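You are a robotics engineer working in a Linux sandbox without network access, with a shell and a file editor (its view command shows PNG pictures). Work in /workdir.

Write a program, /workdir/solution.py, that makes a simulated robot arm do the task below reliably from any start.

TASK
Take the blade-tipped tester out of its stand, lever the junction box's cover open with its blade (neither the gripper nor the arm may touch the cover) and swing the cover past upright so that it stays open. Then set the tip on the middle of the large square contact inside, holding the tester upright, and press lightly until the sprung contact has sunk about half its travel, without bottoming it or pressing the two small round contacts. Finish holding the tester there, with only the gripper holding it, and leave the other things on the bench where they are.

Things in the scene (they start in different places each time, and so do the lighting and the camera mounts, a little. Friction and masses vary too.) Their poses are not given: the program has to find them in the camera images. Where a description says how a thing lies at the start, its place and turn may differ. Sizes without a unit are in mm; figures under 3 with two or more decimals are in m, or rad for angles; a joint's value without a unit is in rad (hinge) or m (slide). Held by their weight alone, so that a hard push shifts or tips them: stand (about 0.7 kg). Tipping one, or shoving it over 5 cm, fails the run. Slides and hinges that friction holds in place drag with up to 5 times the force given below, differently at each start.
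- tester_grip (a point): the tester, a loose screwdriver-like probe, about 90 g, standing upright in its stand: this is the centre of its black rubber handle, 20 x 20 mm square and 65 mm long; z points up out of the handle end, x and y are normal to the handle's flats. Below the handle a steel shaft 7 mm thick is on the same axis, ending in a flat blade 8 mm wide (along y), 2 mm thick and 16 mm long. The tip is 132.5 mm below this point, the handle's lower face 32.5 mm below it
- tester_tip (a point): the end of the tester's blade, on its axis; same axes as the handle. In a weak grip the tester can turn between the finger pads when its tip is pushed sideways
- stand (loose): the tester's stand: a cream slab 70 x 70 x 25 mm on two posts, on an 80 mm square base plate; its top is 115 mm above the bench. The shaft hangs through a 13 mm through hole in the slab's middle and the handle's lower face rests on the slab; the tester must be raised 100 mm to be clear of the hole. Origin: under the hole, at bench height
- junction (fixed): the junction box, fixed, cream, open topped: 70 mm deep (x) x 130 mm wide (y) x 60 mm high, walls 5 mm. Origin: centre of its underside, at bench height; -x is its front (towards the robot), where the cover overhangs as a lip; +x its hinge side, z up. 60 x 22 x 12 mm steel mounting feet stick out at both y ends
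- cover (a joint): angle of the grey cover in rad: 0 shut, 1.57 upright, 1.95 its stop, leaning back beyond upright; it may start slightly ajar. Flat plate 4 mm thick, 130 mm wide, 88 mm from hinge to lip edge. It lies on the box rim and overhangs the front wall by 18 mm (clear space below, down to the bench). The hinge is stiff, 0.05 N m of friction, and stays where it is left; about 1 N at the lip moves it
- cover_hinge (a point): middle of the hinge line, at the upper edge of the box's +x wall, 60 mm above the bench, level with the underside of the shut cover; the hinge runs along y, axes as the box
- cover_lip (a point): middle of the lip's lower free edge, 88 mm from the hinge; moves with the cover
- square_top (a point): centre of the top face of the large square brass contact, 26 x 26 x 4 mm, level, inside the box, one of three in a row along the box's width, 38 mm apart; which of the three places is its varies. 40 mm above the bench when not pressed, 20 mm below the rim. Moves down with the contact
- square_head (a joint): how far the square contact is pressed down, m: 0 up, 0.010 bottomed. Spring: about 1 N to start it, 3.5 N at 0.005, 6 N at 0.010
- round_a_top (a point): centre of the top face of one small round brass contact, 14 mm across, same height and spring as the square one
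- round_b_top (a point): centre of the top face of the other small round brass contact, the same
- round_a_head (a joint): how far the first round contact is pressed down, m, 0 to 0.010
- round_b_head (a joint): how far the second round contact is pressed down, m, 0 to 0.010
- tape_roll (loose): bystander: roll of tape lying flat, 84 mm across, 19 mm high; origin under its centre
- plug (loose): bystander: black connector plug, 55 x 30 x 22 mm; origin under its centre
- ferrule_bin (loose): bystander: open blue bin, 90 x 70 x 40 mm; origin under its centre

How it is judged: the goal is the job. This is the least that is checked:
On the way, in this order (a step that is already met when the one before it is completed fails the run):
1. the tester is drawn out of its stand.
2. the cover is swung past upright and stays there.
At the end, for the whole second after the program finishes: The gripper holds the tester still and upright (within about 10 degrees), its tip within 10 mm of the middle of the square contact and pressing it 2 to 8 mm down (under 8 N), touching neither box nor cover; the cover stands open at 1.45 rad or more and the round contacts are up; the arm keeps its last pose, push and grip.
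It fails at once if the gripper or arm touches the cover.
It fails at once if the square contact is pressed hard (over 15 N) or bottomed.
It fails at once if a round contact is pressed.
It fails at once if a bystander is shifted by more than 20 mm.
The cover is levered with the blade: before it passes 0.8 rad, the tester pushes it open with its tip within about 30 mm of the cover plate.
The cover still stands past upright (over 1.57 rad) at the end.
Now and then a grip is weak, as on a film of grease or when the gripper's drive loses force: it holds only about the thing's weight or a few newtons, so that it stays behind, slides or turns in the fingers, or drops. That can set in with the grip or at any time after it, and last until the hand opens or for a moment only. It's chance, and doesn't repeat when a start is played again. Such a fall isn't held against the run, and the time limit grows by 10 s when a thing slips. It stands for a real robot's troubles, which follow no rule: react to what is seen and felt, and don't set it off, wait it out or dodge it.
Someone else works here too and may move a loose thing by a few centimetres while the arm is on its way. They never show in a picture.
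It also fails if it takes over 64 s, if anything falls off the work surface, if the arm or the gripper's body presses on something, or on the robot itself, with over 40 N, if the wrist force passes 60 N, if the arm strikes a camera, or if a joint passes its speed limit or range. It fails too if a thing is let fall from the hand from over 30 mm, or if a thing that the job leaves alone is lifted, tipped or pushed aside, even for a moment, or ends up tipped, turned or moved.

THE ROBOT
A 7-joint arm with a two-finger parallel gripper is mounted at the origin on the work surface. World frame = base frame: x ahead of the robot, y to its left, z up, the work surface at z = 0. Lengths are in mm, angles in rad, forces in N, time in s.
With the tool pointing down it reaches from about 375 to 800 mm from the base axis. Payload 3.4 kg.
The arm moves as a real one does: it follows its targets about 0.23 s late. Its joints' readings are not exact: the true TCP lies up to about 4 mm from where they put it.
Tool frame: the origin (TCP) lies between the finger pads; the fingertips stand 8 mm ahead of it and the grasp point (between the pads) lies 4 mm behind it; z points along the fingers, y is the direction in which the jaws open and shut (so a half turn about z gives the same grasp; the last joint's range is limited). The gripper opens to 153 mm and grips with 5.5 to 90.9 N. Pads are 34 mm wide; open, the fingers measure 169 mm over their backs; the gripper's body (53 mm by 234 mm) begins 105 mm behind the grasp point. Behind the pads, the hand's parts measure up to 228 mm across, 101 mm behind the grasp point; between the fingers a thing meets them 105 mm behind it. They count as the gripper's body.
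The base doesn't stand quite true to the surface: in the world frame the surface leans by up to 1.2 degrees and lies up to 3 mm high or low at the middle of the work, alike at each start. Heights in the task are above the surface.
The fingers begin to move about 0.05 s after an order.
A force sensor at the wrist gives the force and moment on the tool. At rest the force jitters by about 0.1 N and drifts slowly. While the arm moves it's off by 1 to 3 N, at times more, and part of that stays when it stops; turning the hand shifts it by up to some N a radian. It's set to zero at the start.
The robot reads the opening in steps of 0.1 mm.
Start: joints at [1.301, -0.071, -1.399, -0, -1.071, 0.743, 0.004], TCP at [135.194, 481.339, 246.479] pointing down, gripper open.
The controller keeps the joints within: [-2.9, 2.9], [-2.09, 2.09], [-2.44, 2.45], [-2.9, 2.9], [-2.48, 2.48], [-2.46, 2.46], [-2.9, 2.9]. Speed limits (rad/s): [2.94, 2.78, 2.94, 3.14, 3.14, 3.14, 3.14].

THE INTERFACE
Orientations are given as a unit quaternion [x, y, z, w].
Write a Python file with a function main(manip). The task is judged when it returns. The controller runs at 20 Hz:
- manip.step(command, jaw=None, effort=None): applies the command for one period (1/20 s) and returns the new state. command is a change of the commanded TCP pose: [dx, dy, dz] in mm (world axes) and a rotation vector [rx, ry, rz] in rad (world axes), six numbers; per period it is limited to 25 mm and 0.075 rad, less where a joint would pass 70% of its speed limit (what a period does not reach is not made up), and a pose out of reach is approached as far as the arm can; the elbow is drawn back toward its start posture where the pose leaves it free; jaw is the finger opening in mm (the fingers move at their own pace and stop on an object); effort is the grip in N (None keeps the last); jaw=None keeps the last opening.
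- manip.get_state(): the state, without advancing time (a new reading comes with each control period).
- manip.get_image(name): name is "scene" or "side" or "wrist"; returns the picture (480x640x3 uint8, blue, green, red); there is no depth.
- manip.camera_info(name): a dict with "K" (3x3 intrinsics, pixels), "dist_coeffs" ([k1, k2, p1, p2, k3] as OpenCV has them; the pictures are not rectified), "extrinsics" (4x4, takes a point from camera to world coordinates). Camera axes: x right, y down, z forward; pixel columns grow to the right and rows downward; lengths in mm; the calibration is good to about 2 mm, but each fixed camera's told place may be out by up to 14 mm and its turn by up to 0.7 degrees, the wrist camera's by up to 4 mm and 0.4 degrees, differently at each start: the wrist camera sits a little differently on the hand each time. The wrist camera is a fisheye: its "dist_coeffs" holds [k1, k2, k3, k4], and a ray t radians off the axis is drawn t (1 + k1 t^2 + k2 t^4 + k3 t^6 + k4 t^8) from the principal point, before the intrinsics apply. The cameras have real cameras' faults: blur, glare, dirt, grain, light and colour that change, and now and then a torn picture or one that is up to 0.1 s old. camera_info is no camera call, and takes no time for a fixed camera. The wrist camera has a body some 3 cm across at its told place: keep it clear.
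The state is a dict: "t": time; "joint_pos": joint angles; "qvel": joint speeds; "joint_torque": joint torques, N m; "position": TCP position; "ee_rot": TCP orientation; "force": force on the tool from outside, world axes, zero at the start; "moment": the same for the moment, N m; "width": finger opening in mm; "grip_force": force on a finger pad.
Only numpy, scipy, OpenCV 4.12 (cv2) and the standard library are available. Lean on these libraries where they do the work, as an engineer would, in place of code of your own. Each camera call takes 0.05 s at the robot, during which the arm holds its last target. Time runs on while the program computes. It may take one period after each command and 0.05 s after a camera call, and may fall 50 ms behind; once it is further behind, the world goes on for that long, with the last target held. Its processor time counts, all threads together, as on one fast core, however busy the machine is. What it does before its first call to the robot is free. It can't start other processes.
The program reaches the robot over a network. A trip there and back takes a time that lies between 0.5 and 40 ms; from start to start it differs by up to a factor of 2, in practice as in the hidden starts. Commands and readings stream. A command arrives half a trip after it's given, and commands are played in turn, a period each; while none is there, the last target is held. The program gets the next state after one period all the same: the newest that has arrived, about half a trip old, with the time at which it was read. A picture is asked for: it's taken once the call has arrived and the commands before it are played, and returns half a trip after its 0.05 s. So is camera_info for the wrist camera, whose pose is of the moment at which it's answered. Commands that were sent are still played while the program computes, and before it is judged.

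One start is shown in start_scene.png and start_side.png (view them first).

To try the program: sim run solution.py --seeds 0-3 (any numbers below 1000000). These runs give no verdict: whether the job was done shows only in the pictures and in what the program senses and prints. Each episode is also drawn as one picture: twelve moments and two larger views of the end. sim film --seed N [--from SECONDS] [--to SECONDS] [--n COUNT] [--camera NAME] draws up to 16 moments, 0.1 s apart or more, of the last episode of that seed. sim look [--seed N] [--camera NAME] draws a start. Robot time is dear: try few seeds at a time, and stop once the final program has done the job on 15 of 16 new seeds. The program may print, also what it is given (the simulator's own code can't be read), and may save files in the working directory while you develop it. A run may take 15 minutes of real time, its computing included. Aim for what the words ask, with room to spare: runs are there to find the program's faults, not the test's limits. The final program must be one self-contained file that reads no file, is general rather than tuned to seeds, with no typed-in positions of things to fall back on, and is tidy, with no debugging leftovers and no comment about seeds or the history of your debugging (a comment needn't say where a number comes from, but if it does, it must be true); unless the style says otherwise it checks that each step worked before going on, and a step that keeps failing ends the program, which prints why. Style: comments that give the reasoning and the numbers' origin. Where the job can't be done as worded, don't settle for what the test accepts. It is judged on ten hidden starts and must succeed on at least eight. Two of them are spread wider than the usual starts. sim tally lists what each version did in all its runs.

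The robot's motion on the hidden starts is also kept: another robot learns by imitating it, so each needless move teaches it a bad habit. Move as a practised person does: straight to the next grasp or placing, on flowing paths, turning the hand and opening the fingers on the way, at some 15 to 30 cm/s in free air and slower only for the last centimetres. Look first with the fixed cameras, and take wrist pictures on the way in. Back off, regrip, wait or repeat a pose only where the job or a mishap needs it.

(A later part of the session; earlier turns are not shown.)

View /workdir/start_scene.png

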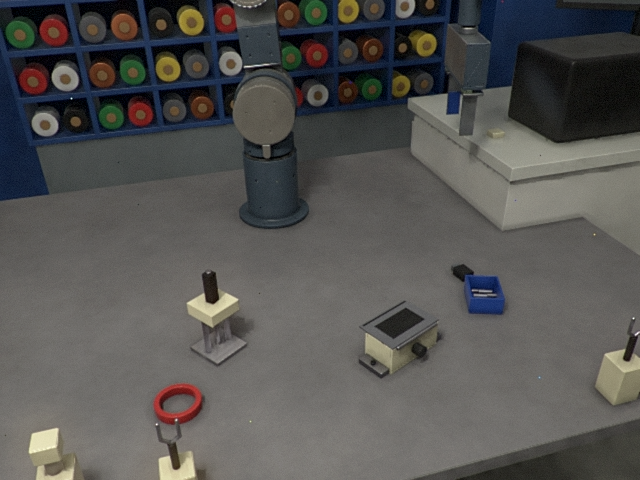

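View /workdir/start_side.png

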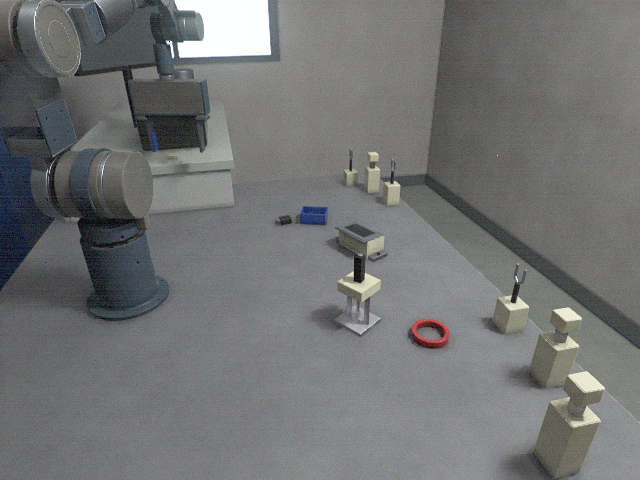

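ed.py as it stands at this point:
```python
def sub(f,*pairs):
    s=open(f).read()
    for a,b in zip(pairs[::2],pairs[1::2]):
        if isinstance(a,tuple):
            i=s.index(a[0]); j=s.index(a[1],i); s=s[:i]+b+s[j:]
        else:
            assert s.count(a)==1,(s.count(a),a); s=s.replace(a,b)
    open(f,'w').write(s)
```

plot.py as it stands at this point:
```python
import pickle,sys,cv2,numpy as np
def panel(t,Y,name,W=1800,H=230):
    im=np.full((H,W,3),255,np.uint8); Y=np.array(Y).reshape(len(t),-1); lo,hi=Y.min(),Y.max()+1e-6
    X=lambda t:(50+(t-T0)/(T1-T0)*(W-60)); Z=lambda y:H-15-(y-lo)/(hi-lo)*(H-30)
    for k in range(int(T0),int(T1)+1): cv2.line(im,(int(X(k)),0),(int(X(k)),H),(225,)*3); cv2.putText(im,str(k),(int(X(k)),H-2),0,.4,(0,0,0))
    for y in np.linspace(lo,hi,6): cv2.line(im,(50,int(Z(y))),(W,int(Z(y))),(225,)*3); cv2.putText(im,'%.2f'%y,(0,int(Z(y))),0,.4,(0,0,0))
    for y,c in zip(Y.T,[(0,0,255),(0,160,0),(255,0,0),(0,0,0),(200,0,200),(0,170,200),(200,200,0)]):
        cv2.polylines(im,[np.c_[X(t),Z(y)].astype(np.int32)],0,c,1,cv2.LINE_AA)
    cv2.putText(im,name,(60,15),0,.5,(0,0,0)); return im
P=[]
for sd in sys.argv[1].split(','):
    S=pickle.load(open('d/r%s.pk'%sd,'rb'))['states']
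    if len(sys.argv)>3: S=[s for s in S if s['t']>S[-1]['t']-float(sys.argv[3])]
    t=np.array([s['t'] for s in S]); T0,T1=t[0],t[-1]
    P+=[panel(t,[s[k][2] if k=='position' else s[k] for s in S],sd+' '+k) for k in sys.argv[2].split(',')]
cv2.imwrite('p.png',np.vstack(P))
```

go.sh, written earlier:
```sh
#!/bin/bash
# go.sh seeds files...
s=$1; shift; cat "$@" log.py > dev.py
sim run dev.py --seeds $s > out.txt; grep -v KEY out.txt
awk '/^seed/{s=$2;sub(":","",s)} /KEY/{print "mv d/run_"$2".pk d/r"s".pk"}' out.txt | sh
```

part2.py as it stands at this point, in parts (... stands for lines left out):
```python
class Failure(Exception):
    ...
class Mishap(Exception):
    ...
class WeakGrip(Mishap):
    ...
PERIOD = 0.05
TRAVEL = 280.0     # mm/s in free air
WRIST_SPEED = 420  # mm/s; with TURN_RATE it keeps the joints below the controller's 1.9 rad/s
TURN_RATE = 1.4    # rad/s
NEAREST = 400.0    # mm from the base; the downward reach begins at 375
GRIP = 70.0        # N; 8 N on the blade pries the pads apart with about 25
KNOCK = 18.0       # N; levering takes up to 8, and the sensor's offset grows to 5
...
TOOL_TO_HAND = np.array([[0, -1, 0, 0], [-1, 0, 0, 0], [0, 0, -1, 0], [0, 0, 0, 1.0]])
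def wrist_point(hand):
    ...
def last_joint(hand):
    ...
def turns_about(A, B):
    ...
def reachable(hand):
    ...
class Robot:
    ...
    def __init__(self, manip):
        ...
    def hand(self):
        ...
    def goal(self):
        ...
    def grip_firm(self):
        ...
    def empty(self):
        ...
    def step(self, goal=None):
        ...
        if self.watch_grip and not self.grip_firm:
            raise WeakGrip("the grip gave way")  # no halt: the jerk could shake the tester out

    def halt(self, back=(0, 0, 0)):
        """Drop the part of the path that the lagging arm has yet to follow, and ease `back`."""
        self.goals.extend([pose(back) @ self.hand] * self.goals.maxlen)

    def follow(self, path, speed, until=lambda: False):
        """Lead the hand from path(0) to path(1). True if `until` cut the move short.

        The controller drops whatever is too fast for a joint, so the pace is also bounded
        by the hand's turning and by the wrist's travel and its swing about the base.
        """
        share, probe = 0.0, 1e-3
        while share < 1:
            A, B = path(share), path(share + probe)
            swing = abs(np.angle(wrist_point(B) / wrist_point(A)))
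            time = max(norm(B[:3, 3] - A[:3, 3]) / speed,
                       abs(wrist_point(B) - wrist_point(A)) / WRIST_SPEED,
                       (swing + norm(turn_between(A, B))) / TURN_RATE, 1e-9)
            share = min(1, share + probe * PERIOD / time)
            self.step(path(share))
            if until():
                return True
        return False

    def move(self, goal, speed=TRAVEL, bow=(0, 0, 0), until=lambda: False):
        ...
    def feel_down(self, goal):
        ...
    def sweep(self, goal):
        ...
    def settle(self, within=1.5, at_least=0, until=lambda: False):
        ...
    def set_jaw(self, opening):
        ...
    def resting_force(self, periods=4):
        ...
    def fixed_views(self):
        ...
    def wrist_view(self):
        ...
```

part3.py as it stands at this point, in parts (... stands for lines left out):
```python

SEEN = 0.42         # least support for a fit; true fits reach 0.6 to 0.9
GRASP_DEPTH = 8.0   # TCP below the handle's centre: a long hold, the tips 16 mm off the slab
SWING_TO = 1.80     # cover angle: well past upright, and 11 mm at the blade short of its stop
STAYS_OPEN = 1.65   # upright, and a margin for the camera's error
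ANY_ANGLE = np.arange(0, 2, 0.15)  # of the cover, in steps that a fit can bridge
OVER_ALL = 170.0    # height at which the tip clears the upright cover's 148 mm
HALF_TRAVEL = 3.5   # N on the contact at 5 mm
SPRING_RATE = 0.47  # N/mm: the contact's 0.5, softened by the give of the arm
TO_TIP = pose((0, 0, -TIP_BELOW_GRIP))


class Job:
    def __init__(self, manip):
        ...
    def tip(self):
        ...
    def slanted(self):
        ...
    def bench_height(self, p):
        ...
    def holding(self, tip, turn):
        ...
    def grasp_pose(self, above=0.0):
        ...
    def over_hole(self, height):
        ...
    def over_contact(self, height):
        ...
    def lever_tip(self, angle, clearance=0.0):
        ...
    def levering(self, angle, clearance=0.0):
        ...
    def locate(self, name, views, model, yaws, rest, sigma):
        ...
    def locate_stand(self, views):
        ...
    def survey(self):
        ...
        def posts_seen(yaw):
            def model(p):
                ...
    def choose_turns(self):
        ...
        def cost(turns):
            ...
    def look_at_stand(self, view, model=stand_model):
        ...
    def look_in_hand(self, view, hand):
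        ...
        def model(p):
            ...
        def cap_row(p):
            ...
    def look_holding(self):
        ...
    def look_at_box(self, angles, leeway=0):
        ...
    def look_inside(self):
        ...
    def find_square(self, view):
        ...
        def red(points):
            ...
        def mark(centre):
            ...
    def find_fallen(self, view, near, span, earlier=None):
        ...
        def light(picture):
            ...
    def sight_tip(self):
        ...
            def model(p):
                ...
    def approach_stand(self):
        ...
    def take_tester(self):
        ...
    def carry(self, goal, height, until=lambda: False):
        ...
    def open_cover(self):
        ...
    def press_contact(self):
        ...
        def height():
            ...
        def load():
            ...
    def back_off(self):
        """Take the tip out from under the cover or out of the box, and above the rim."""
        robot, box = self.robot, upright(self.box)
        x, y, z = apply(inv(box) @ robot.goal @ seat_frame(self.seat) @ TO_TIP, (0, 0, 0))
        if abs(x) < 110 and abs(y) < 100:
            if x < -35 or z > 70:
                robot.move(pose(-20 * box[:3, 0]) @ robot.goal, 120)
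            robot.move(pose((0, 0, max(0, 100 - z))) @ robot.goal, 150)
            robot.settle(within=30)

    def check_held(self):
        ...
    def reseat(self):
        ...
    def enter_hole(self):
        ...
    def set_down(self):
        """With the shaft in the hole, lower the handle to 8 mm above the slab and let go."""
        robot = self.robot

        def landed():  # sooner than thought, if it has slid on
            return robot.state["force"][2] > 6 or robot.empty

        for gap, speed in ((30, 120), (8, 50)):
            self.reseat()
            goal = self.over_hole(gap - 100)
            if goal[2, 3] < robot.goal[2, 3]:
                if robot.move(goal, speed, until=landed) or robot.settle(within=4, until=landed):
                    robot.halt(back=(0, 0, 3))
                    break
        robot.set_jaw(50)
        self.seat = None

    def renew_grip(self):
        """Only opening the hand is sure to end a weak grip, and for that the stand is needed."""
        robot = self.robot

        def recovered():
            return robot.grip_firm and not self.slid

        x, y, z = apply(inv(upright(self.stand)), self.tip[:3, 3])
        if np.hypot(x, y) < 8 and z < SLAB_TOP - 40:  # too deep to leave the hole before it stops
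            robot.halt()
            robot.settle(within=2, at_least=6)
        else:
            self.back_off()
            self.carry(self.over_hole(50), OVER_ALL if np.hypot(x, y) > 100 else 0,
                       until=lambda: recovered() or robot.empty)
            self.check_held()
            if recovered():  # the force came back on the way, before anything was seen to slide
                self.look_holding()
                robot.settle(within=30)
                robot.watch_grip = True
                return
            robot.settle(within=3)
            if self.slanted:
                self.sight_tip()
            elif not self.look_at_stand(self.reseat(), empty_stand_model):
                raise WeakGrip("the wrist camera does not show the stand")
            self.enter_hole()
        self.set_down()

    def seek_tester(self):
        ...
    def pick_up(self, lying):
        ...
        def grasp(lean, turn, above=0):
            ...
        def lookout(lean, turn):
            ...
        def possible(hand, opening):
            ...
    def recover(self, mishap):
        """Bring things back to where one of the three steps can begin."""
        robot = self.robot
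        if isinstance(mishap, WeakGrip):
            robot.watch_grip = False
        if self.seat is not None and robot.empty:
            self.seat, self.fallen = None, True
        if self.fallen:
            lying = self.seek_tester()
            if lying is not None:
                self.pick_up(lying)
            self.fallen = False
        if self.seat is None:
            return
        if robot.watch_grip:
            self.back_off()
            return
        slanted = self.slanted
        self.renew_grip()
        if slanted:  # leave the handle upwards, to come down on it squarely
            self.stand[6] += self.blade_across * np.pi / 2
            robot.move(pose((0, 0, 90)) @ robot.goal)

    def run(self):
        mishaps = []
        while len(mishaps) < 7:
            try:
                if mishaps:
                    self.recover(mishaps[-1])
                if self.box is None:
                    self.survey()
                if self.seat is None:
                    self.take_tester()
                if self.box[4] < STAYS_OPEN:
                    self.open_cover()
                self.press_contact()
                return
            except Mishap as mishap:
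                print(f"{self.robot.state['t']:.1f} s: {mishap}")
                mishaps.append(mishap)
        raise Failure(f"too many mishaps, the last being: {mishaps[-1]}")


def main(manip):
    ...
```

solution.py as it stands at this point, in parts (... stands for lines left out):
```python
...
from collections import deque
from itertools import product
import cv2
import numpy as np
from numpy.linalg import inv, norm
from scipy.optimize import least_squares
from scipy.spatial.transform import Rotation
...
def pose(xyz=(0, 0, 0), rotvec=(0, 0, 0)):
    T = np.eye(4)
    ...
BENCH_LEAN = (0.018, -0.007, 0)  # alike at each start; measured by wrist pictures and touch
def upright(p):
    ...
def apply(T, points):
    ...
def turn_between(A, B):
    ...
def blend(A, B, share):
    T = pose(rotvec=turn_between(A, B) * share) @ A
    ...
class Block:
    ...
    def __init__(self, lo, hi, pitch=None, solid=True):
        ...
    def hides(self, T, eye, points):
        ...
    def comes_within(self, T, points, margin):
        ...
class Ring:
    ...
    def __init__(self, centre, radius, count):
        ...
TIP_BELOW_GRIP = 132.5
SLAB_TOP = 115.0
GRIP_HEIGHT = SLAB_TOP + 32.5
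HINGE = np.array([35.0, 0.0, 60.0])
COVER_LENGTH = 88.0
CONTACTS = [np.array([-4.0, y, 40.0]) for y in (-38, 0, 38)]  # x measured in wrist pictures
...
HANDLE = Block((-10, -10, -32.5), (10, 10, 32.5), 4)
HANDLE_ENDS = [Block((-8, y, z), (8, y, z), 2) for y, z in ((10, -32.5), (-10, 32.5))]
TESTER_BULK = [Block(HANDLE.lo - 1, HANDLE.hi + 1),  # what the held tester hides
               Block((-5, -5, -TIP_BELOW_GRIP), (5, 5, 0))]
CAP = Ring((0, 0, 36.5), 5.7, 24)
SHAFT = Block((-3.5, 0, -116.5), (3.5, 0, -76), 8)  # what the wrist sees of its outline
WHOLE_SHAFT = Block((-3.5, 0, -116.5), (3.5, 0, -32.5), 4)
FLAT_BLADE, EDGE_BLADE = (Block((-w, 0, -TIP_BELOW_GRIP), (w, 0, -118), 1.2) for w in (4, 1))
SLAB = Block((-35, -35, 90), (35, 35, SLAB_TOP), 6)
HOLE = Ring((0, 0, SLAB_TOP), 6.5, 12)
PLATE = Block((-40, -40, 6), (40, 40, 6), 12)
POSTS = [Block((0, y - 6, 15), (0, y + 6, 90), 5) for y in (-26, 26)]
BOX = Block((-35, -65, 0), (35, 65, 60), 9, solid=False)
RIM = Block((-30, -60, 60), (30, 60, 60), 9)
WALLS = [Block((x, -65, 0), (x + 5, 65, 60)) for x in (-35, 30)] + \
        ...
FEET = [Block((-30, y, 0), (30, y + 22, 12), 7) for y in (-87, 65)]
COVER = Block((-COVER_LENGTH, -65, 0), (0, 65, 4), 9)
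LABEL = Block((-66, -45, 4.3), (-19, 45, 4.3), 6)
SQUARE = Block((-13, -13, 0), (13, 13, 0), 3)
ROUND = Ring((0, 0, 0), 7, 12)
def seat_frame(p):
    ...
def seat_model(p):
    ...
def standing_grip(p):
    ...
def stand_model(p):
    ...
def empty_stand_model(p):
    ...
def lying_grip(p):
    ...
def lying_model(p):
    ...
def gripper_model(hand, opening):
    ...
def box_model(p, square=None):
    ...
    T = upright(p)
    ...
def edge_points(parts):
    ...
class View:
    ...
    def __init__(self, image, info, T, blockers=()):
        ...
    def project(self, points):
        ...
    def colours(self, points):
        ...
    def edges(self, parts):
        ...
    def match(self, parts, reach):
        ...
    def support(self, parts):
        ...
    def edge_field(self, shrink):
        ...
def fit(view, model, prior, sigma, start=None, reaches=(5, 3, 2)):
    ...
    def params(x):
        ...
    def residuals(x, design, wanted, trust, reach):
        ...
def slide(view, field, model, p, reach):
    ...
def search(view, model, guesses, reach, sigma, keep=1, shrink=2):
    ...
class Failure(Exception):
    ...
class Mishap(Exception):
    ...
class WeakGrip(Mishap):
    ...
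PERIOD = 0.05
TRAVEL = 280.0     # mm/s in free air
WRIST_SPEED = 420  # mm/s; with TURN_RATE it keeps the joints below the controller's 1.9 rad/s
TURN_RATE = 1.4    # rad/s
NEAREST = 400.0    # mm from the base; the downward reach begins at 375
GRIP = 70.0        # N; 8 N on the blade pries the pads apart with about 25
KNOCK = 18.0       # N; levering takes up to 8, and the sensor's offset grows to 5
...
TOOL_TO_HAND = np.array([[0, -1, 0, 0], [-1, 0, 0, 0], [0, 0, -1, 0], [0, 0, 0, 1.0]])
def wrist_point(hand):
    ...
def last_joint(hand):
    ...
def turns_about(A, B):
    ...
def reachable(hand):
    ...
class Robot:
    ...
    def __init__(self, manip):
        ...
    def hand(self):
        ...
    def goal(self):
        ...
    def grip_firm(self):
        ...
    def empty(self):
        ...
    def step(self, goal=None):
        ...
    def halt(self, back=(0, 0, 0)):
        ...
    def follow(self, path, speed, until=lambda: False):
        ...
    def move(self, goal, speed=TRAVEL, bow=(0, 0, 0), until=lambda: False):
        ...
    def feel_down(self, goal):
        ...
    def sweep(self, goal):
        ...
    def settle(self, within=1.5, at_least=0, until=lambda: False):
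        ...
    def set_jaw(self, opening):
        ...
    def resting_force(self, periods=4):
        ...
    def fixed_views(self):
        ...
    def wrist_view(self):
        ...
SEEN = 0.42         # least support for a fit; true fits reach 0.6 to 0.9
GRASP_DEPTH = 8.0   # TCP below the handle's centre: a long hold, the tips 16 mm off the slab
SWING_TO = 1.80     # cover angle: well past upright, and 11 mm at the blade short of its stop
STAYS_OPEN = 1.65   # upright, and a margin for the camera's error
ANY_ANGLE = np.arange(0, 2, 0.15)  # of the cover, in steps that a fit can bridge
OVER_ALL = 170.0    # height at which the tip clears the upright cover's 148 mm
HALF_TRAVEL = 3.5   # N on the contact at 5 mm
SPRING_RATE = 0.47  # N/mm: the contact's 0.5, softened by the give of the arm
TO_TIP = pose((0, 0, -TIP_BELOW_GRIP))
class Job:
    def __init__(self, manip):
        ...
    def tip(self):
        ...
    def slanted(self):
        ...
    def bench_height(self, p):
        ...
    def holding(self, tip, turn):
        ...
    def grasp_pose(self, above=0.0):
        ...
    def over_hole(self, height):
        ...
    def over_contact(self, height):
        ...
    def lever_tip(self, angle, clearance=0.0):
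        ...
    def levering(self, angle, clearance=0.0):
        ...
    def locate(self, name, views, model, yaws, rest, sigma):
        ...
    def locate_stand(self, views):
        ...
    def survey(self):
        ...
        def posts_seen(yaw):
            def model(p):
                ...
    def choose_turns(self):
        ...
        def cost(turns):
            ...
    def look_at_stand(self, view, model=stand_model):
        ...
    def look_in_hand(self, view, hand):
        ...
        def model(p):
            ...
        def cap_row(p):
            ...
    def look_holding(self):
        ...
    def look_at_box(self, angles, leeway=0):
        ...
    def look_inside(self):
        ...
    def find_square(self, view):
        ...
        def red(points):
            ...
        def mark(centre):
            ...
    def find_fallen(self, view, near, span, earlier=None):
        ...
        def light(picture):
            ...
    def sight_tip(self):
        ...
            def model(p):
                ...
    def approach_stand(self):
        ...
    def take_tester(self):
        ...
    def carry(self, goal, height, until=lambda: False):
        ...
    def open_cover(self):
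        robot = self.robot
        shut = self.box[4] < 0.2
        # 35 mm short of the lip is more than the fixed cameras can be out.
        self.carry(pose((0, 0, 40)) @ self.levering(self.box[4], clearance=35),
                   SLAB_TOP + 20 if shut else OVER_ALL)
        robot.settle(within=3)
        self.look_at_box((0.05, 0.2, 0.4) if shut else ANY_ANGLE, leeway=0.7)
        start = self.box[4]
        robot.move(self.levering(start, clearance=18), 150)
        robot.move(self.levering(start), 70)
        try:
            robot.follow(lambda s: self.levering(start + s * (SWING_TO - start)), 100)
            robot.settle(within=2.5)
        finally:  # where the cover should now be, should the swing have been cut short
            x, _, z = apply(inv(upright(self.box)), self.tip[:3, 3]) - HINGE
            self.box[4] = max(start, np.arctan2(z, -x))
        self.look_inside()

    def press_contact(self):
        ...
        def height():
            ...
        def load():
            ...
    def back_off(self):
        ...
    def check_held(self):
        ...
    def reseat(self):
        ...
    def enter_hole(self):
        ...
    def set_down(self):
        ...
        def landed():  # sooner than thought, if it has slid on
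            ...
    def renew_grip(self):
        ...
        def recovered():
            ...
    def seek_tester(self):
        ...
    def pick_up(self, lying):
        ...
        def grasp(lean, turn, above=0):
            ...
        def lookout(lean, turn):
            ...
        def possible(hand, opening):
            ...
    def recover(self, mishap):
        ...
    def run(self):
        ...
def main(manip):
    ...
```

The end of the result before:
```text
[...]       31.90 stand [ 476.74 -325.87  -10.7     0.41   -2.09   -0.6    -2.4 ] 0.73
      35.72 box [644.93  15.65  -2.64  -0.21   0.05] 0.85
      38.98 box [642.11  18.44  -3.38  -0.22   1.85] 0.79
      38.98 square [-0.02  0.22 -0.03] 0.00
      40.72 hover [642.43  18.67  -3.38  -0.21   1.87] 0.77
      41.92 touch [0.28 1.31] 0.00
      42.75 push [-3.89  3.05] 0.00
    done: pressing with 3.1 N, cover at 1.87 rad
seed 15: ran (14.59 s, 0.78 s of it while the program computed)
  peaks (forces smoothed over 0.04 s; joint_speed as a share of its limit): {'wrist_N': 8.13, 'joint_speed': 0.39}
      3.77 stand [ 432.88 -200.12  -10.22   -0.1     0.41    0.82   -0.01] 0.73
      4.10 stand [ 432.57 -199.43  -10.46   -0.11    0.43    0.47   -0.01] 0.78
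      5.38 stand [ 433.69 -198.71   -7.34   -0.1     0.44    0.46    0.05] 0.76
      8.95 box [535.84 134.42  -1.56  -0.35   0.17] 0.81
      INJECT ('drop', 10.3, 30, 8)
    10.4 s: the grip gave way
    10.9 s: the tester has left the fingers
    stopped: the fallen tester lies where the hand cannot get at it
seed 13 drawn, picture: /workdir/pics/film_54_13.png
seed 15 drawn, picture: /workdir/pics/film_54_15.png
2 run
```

```bash
cd /workdir; python3 - <<'E'
from ed import sub
sub('part3.py',"(0.05, 0.2, 0.4) if shut else","[self.box[4]] if shut else",
"        start = self.box[4]\n","        # Seen from above, the cover's angle can be 0.1 rad out; hooking in lower does no harm.\n        start = max(0, self.box[4] - 0.12)\n",
"max(start, np.arctan2(z, -x))","max(self.box[4], np.arctan2(z, -x))")
E
cat part1.py part2.py part3.py | grep -v '^ *LOG(' > solution.py; grep -n -i -e 'LOG' -e seed -e 'open(' solution.py; python3 -m pyflakes solution.py 2>&1 | head; sim run solution.py --seeds 100-107 | grep -v printed
```

```text
387:    The shoulder's height and the hand's length come from a fit to logged joint angles.
784:        dark = cv2.morphologyEx(np.uint8(dark), cv2.MORPH_OPEN, np.ones((3, 3)))
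seed 100: ran (17.37 s, 0.47 s of it while the program computed)
  peaks (forces smoothed over 0.04 s; joint_speed as a share of its limit): {'wrist_N': 5.61, 'joint_speed': 0.46}
    done: pressing with 3.9 N, cover at 1.90 rad
seed 101: ran (17.4 s, 0.51 s of it while the program computed)
  peaks (forces smoothed over 0.04 s; joint_speed as a share of its limit): {'wrist_N': 4.57, 'joint_speed': 0.39}
    done: pressing with 3.2 N, cover at 1.84 rad
seed 102: ran (17.33 s, 0.49 s of it while the program computed)
  peaks (forces smoothed over 0.04 s; joint_speed as a share of its limit): {'wrist_N': 6.74, 'joint_speed': 0.39}
    done: pressing with 3.7 N, cover at 1.93 rad
seed 103: ran (20.89 s, 0.48 s of it while the program computed)
  peaks (forces smoothed over 0.04 s; joint_speed as a share of its limit): {'wrist_N': 24.17, 'joint_speed': 0.36}
    6.3 s: the grip gave way
    6.7 s: met 23 N of resistance
    8.2 s: the grip gave way
    11.1 s: the grip gave way
    done: pressing with 3.4 N, cover at 1.81 rad
seed 104: ran (16.9 s, 0.45 s of it while the program computed)
  peaks (forces smoothed over 0.04 s; joint_speed as a share of its limit): {'wrist_N': 4.16, 'joint_speed': 0.37}
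    done: pressing with 3.5 N, cover at 1.84 rad
seed 105: ran (21.39 s, 0.47 s of it while the program computed)
  peaks (forces smoothed over 0.04 s; joint_speed as a share of its limit): {'wrist_N': 16.09, 'joint_speed': 0.36}
    5.9 s: the grip gave way
    8.0 s: the grip gave way
    done: pressing with 3.4 N, cover at 1.80 rad
seed 106: ran (16.7 s, 0.49 s of it while the program computed)
  peaks (forces smoothed over 0.04 s; joint_speed as a share of its limit): {'wrist_N': 3.25, 'joint_speed': 0.35}
    done: pressing with 3.2 N, cover at 1.80 rad
seed 107: ran (21.75 s, 0.85 s of it while the program computed)
  peaks (forces smoothed over 0.04 s; joint_speed as a share of its limit): {'wrist_N': 20.8, 'joint_speed': 0.35}
    6.3 s: the grip gave way
    8.5 s: the grip gave way
    8.9 s: met 21 N of resistance
    done: pressing with 3.5 N, cover at 1.84 rad
seed 100 drawn, picture: /workdir/pics/film_62_100.png
seed 101 drawn, picture: /workdir/pics/film_62_101.png
seed 102 drawn, picture: /workdir/pics/film_62_102.png
seed 103 drawn, picture: /workdir/pics/film_62_103.png
seed 104 drawn, picture: /workdir/pics/film_62_104.png
seed 105 drawn, picture: /workdir/pics/film_62_105.png
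seed 106 drawn, picture: /workdir/pics/film_62_106.png
seed 107 drawn, picture: /workdir/pics/film_62_107.png
8 run
```

```bash
cd /workdir; python3 - <<'E'
from ed import sub
sub('part2.py',"    def follow",'''    def coast(self):
        """Stop at the pose last sent, without turning back."""
        self.goals.extend([self.sent] * self.goals.maxlen)

    def follow''')
sub('part3.py',('''        x, y, z = apply(inv(upright(self.stand)), self.tip''',"        else:\n            self.back_off()"),'''        x, y, z = (inv(upright(self.stand)) @ robot.sent @ seat_frame(self.seat) @ TO_TIP)[:3, 3]
        if np.hypot(x, y) < 8 and z < SLAB_TOP - 10:  # the shaft will stay in the hole
            # Going back down blindly would drive a handle that has slid into the slab.
            robot.coast()
            if z < SLAB_TOP - 100 + LET_GO:
                self.let_go()
                return
            robot.settle(within=2, at_least=4)
''',
'''        robot.set_jaw(50)
        self.seat = None
''','''        self.let_go()

    def let_go(self):
        self.robot.set_jaw(50)
        self.seat = None
''',"HALF_TRAVEL = ","LET_GO = 14.0       # a lift this small the tester may slide back down its hole by itself\nHALF_TRAVEL = ",
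"apply(inv(box) @ robot.goal @ seat_frame(self.seat) @ TO_TIP, (0, 0, 0))","(inv(box) @ robot.goal @ seat_frame(self.seat) @ TO_TIP)[:3, 3]",
"len(mishaps) < 7","len(mishaps) < 9")
E
./go.sh 103,105,107 part1.py part2.py part3.py | grep -v -e printed -e ' seat -\?[01]\.' -e drawn; python3 plot.py 103,105,107 force,grip_force
```

View /workdir/p.png

```text
seed 103: ran (17.18 s, 0.53 s of it while the program computed)
  peaks (forces smoothed over 0.04 s; joint_speed as a share of its limit): {'wrist_N': 4.0, 'joint_speed': 0.37}
      4.10 stand [ 377.36 -301.98  -16.     -0.13    0.78    0.72   -0.1 ] 0.83
      4.43 stand [ 377.24 -300.98  -16.86   -0.13    0.74    0.14   -0.11] 0.85
      5.72 stand [ 377.64 -300.69  -13.71   -0.12    0.51   -0.23   -0.12] 0.67
      8.53 box [ 567.32 -115.82   -7.8    -0.25    0.09] 0.81
      11.95 box [ 563.82 -113.69   -9.05   -0.25    1.8 ] 0.84
      11.95 square [-0.07  0.38 -0.07] 0.00
      13.63 hover [ 564.24 -113.93   -9.05   -0.26    1.8 ] 0.76
      15.03 touch [-1.65  1.5 ] 0.00
      15.86 push [-5.64  3.6 ] 0.00
    done: pressing with 3.6 N, cover at 1.80 rad
seed 105: ran (17.1 s, 0.49 s of it while the program computed)
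  peaks (forces smoothed over 0.04 s; joint_speed as a share of its limit): {'wrist_N': 3.22, 'joint_speed': 0.35}
      3.76 stand [ 617.64 -112.76   -7.43    0.55   -0.21   -0.03   -0.04] 0.78
      4.08 stand [ 617.57 -111.41   -5.74    0.54   -0.11   -0.09   -0.05] 0.80
      5.36 stand [ 617.7  -112.2    -4.76    0.54    0.17   -0.03   -0.02] 0.82
      8.47 box [579.52 238.61   0.94   0.44   0.07] 0.76
      11.88 box [579.95 237.35   1.29   0.44   1.79] 0.82
      11.88 square [ 0.29 -0.06 -0.06] 0.00
      13.60 hover [580.43 238.29   1.29   0.44   1.79] 0.81
      14.95 touch [-1.18  1.47] 0.00
      15.78 push [-5.22  3.32] 0.00
    done: pressing with 3.3 N, cover at 1.79 rad
seed 107: ran (16.87 s, 0.48 s of it while the program computed)
  peaks (forces smoothed over 0.04 s; joint_speed as a share of its limit): {'wrist_N': 3.8, 'joint_speed': 0.34}
      3.80 stand [ 387.45 -186.81  -17.43    0.36    0.94   -0.3     0.13] 0.84
      4.20 stand [ 387.06 -186.18  -16.52    0.36    0.81   -0.34    0.14] 0.84
      5.49 stand [ 387.82 -187.2   -13.48    0.35    1.2    -0.67    0.17] 0.79
      8.33 box [584.01  36.87  -7.55   0.07   0.01] 0.77
      11.65 box [578.1   36.23  -8.07   0.07   1.82] 0.84
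      11.65 square [-0.06  0.37 -0.05] 0.00
      13.34 hover [579.56  36.17  -8.07   0.07   1.83] 0.74
      14.74 touch [-1.47  1.65] 0.00
      15.53 push [-5.14  3.27] 0.00
    done: pressing with 3.3 N, cover at 1.83 rad
3 run
```

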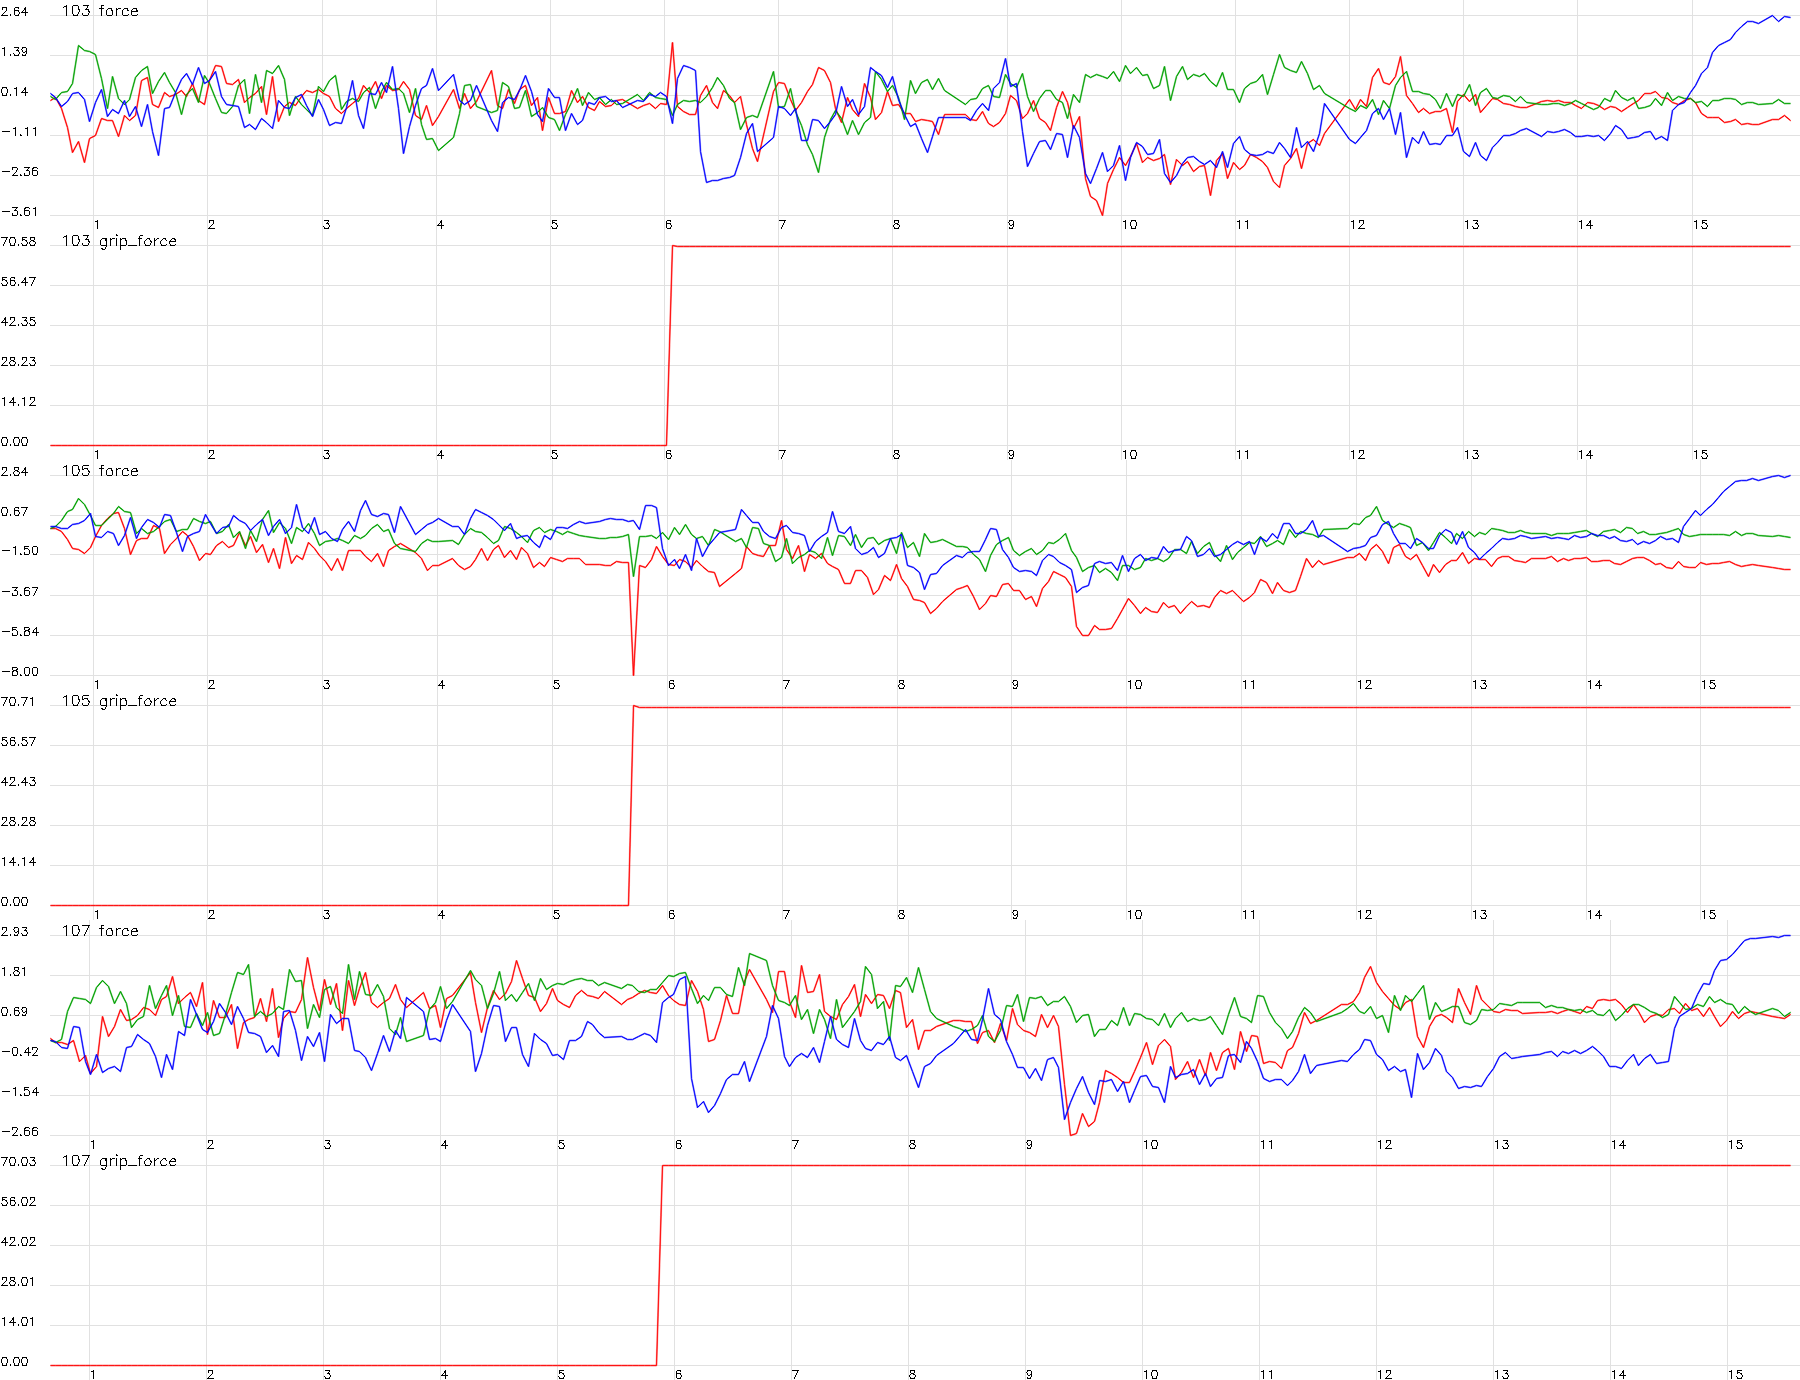

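```bash
cd /workdir; cat part1.py part2.py part3.py | grep -v '^ *LOG(' > solution.py; awk 'length>100{print FILENAME": "FNR}' solution.py; sim run solution.py --seeds 200-207 | grep -v printed | tee f1.txt
```

```text
seed 200: ran (17.11 s, 0.44 s of it while the program computed)
  peaks (forces smoothed over 0.04 s; joint_speed as a share of its limit): {'wrist_N': 5.82, 'joint_speed': 0.32}
    done: pressing with 3.6 N, cover at 1.82 rad
seed 201: ran (17.08 s, 0.37 s of it while the program computed)
  peaks (forces smoothed over 0.04 s; joint_speed as a share of its limit): {'wrist_N': 5.04, 'joint_speed': 0.31}
    done: pressing with 3.2 N, cover at 1.81 rad
seed 202: ran (28.32 s, 0.68 s of it while the program computed)
  peaks (forces smoothed over 0.04 s; joint_speed as a share of its limit): {'wrist_N': 4.87, 'joint_speed': 0.4}
    8.2 s: the grip gave way
    8.9 s: the tester slid in the fingers
    done: pressing with 3.6 N, cover at 1.83 rad
seed 203: ran (17.1 s, 0.41 s of it while the program computed)
  peaks (forces smoothed over 0.04 s; joint_speed as a share of its limit): {'wrist_N': 4.07, 'joint_speed': 0.42}
    done: pressing with 3.4 N, cover at 1.85 rad
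seed 204: ran (17.6 s, 0.3 s of it while the program computed)
  peaks (forces smoothed over 0.04 s; joint_speed as a share of its limit): {'wrist_N': 6.63, 'joint_speed': 0.43}
    done: pressing with 3.4 N, cover at 1.85 rad
seed 205: ran (16.52 s, 0.42 s of it while the program computed)
  peaks (forces smoothed over 0.04 s; joint_speed as a share of its limit): {'wrist_N': 3.83, 'joint_speed': 0.39}
    done: pressing with 3.7 N, cover at 1.82 rad
seed 206: ran (17.17 s, 0.45 s of it while the program computed)
  peaks (forces smoothed over 0.04 s; joint_speed as a share of its limit): {'wrist_N': 5.66, 'joint_speed': 0.35}
    done: pressing with 3.5 N, cover at 1.80 rad
seed 207: ran (16.78 s, 0.48 s of it while the program computed)
  peaks (forces smoothed over 0.04 s; joint_speed as a share of its limit): {'wrist_N': 6.28, 'joint_speed': 0.4}
    done: pressing with 3.5 N, cover at 1.78 rad
seed 200 drawn, picture: /workdir/pics/film_73_200.png
seed 201 drawn, picture: /workdir/pics/film_73_201.png
seed 202 drawn, picture: /workdir/pics/film_73_202.png
seed 203 drawn, picture: /workdir/pics/film_73_203.png
seed 204 drawn, picture: /workdir/pics/film_73_204.png
seed 205 drawn, picture: /workdir/pics/film_73_205.png
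seed 206 drawn, picture: /workdir/pics/film_73_206.png
seed 207 drawn, picture: /workdir/pics/film_73_207.png
8 run
```

```bash
cd /workdir; sim run solution.py --seeds 208-215 | grep -v printed | tee f2.txt | grep -v drawn; sim tally | tail -14; python3 - <<'E'
import re,cv2,numpy as np
fs=re.findall(r'/workdir/pics/\S+png',open('f1.txt').read()+open('f2.txt').read())
T=[]
for f in fs:
    im=cv2.imread(f); b=im[675:]
    t=np.hstack([cv2.resize(b[130:300,230:370],(280,340),interpolation=cv2.INTER_CUBIC),cv2.resize(b[110:330,850:1020],(262,340),interpolation=cv2.INTER_CUBIC)])
    cv2.putText(t,f[-7:-4],(4,20),0,.7,(0,255,255),2);T.append(t)
cv2.imwrite('a.png',np.vstack([np.hstack(T[i:i+4]) for i in range(0,16,4)]))
E
```

View /workdir/a.png

```text
seed 208: ran (32.04 s, 0.6 s of it while the program computed)
  peaks (forces smoothed over 0.04 s; joint_speed as a share of its limit): {'wrist_N': 5.24, 'joint_speed': 0.41}
    5.8 s: the grip gave way
    9.7 s: the grip gave way
    10.0 s: the tester slid in the fingers
    17.4 s: the grip gave way
    done: pressing with 3.5 N, cover at 1.82 rad
seed 209: ran (17.58 s, 0.51 s of it while the program computed)
  peaks (forces smoothed over 0.04 s; joint_speed as a share of its limit): {'wrist_N': 6.34, 'joint_speed': 0.45}
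    done: pressing with 3.6 N, cover at 1.80 rad
seed 210: ran (17.64 s, 0.46 s of it while the program computed)
  peaks (forces smoothed over 0.04 s; joint_speed as a share of its limit): {'wrist_N': 5.58, 'joint_speed': 0.38}
    done: pressing with 3.6 N, cover at 1.83 rad
seed 211: ran (16.42 s, 0.53 s of it while the program computed)
  peaks (forces smoothed over 0.04 s; joint_speed as a share of its limit): {'wrist_N': 4.31, 'joint_speed': 0.36}
    done: pressing with 3.7 N, cover at 1.80 rad
seed 212: ran (16.72 s, 0.54 s of it while the program computed)
  peaks (forces smoothed over 0.04 s; joint_speed as a share of its limit): {'wrist_N': 3.87, 'joint_speed': 0.45}
    done: pressing with 3.2 N, cover at 1.80 rad
seed 213: ran (17.41 s, 0.48 s of it while the program computed)
  peaks (forces smoothed over 0.04 s; joint_speed as a share of its limit): {'wrist_N': 6.18, 'joint_speed': 0.39}
    done: pressing with 3.7 N, cover at 1.82 rad
seed 214: ran (16.82 s, 0.44 s of it while the program computed)
  peaks (forces smoothed over 0.04 s; joint_speed as a share of its limit): {'wrist_N': 6.69, 'joint_speed': 0.4}
    done: pressing with 3.4 N, cover at 1.85 rad
seed 215: ran (16.98 s, 0.38 s of it while the program computed)
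  peaks (forces smoothed over 0.04 s; joint_speed as a share of its limit): {'wrist_N': 6.8, 'joint_speed': 0.45}
    done: pressing with 3.0 N, cover at 1.84 rad
8 run
versions 1-2: 20 runs
version 3, dev.py: 2 runs, on seeds 0-1; peak wrist force 25 N, highest fall 0 mm, largest shift of a thing to be left alone 1 mm
version 4, dev.py: 4 runs, on seeds 0,4,12,14; peak wrist force 8 N, highest fall 0 mm, largest shift of a thing to be left alone 0 mm
version 5, dev.py: 6 runs, on seeds 2-7; peak wrist force 8 N, highest fall 1 mm, largest shift of a thing to be left alone 0 mm
version 6, dev.py: 8 runs, on seeds 8-15; peak wrist force 7 N, highest fall 23 mm, largest shift of a thing to be left alone 4 mm
version 7, dev.py: 3 runs, on seeds 2-3,8; peak wrist force 60 N, highest fall 213 mm, largest shift of a thing to be left alone 1 mm
version 8, dev.py: 3 runs, on seeds 2-3,11; peak wrist force 7 N, highest fall 213 mm, largest shift of a thing to be left alone 2 mm
version 9, dev.py: 3 runs, on seeds 3,13,16; peak wrist force 43 N, highest fall 212 mm, largest shift of a thing to be left alone 2 mm
version 10, dev.py: 3 runs, on seeds 13,17-18; peak wrist force 8 N, highest fall 96 mm, largest shift of a thing to be left alone 0 mm
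version 11, dev.py: 2 runs, on seeds 13,15; peak wrist force 8 N, highest fall 133 mm, largest shift of a thing to be left alone 5 mm
version 12, solution.py: 8 runs, on seeds 100-107; peak wrist force 24 N, highest fall 0 mm, largest shift of a thing to be left alone 10 mm
version 13, dev.py: 3 runs, on seeds 103,105,107; peak wrist force 4 N, highest fall 0 mm, largest shift of a thing to be left alone 2 mm
version 14, solution.py as it stands: 16 runs, on seeds 200-215; peak wrist force 7 N, highest fall 4 mm, largest shift of a thing to be left alone 1 mm
```

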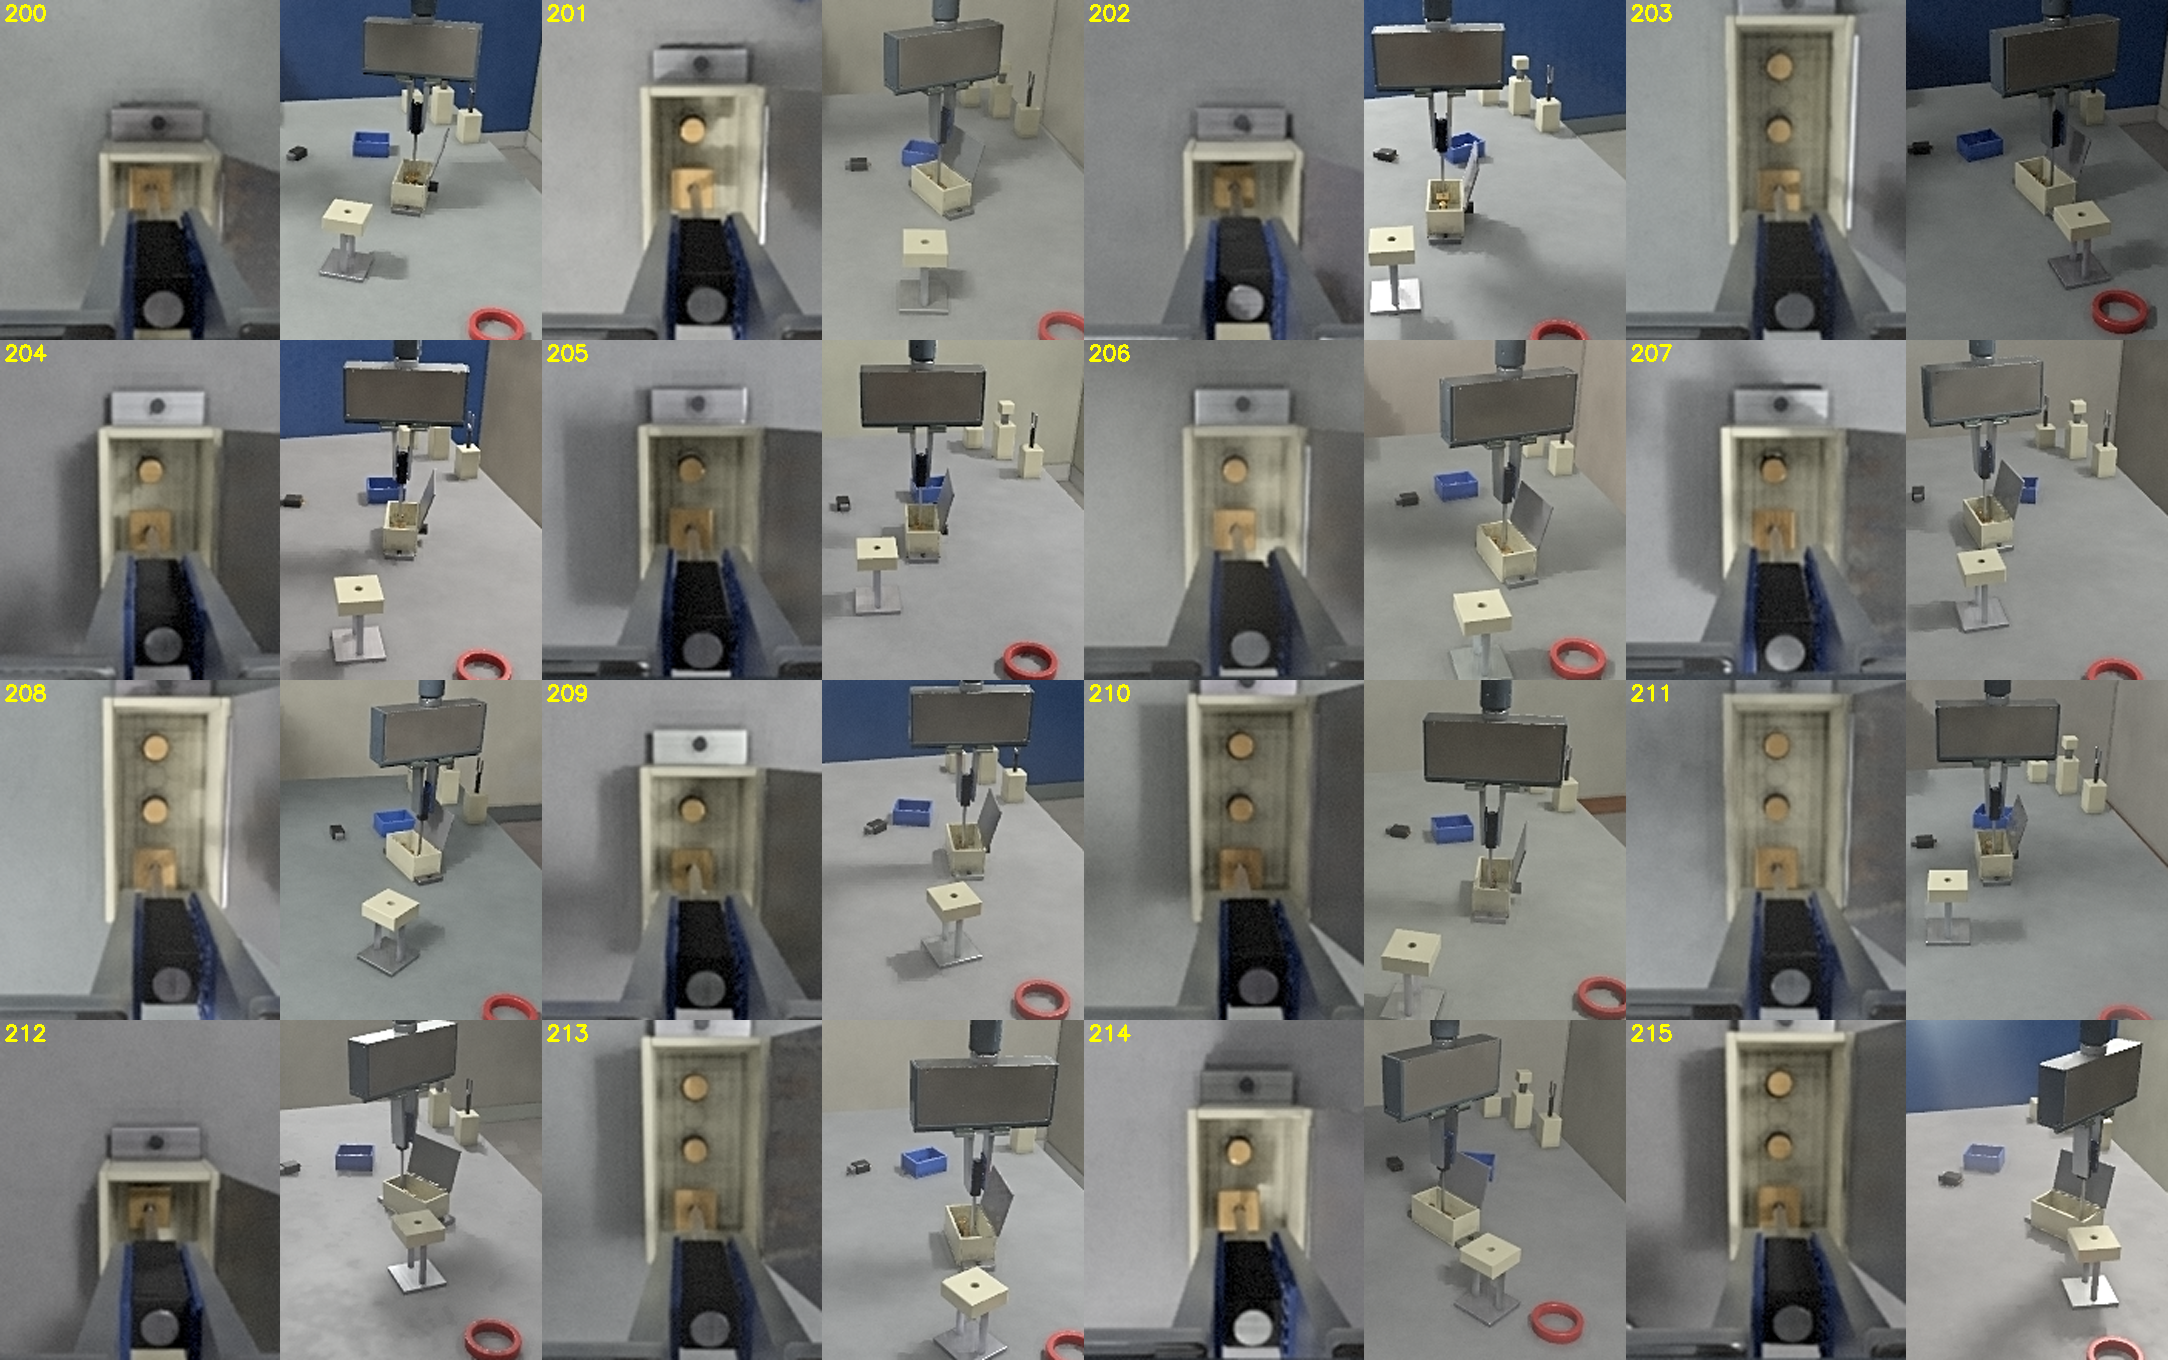

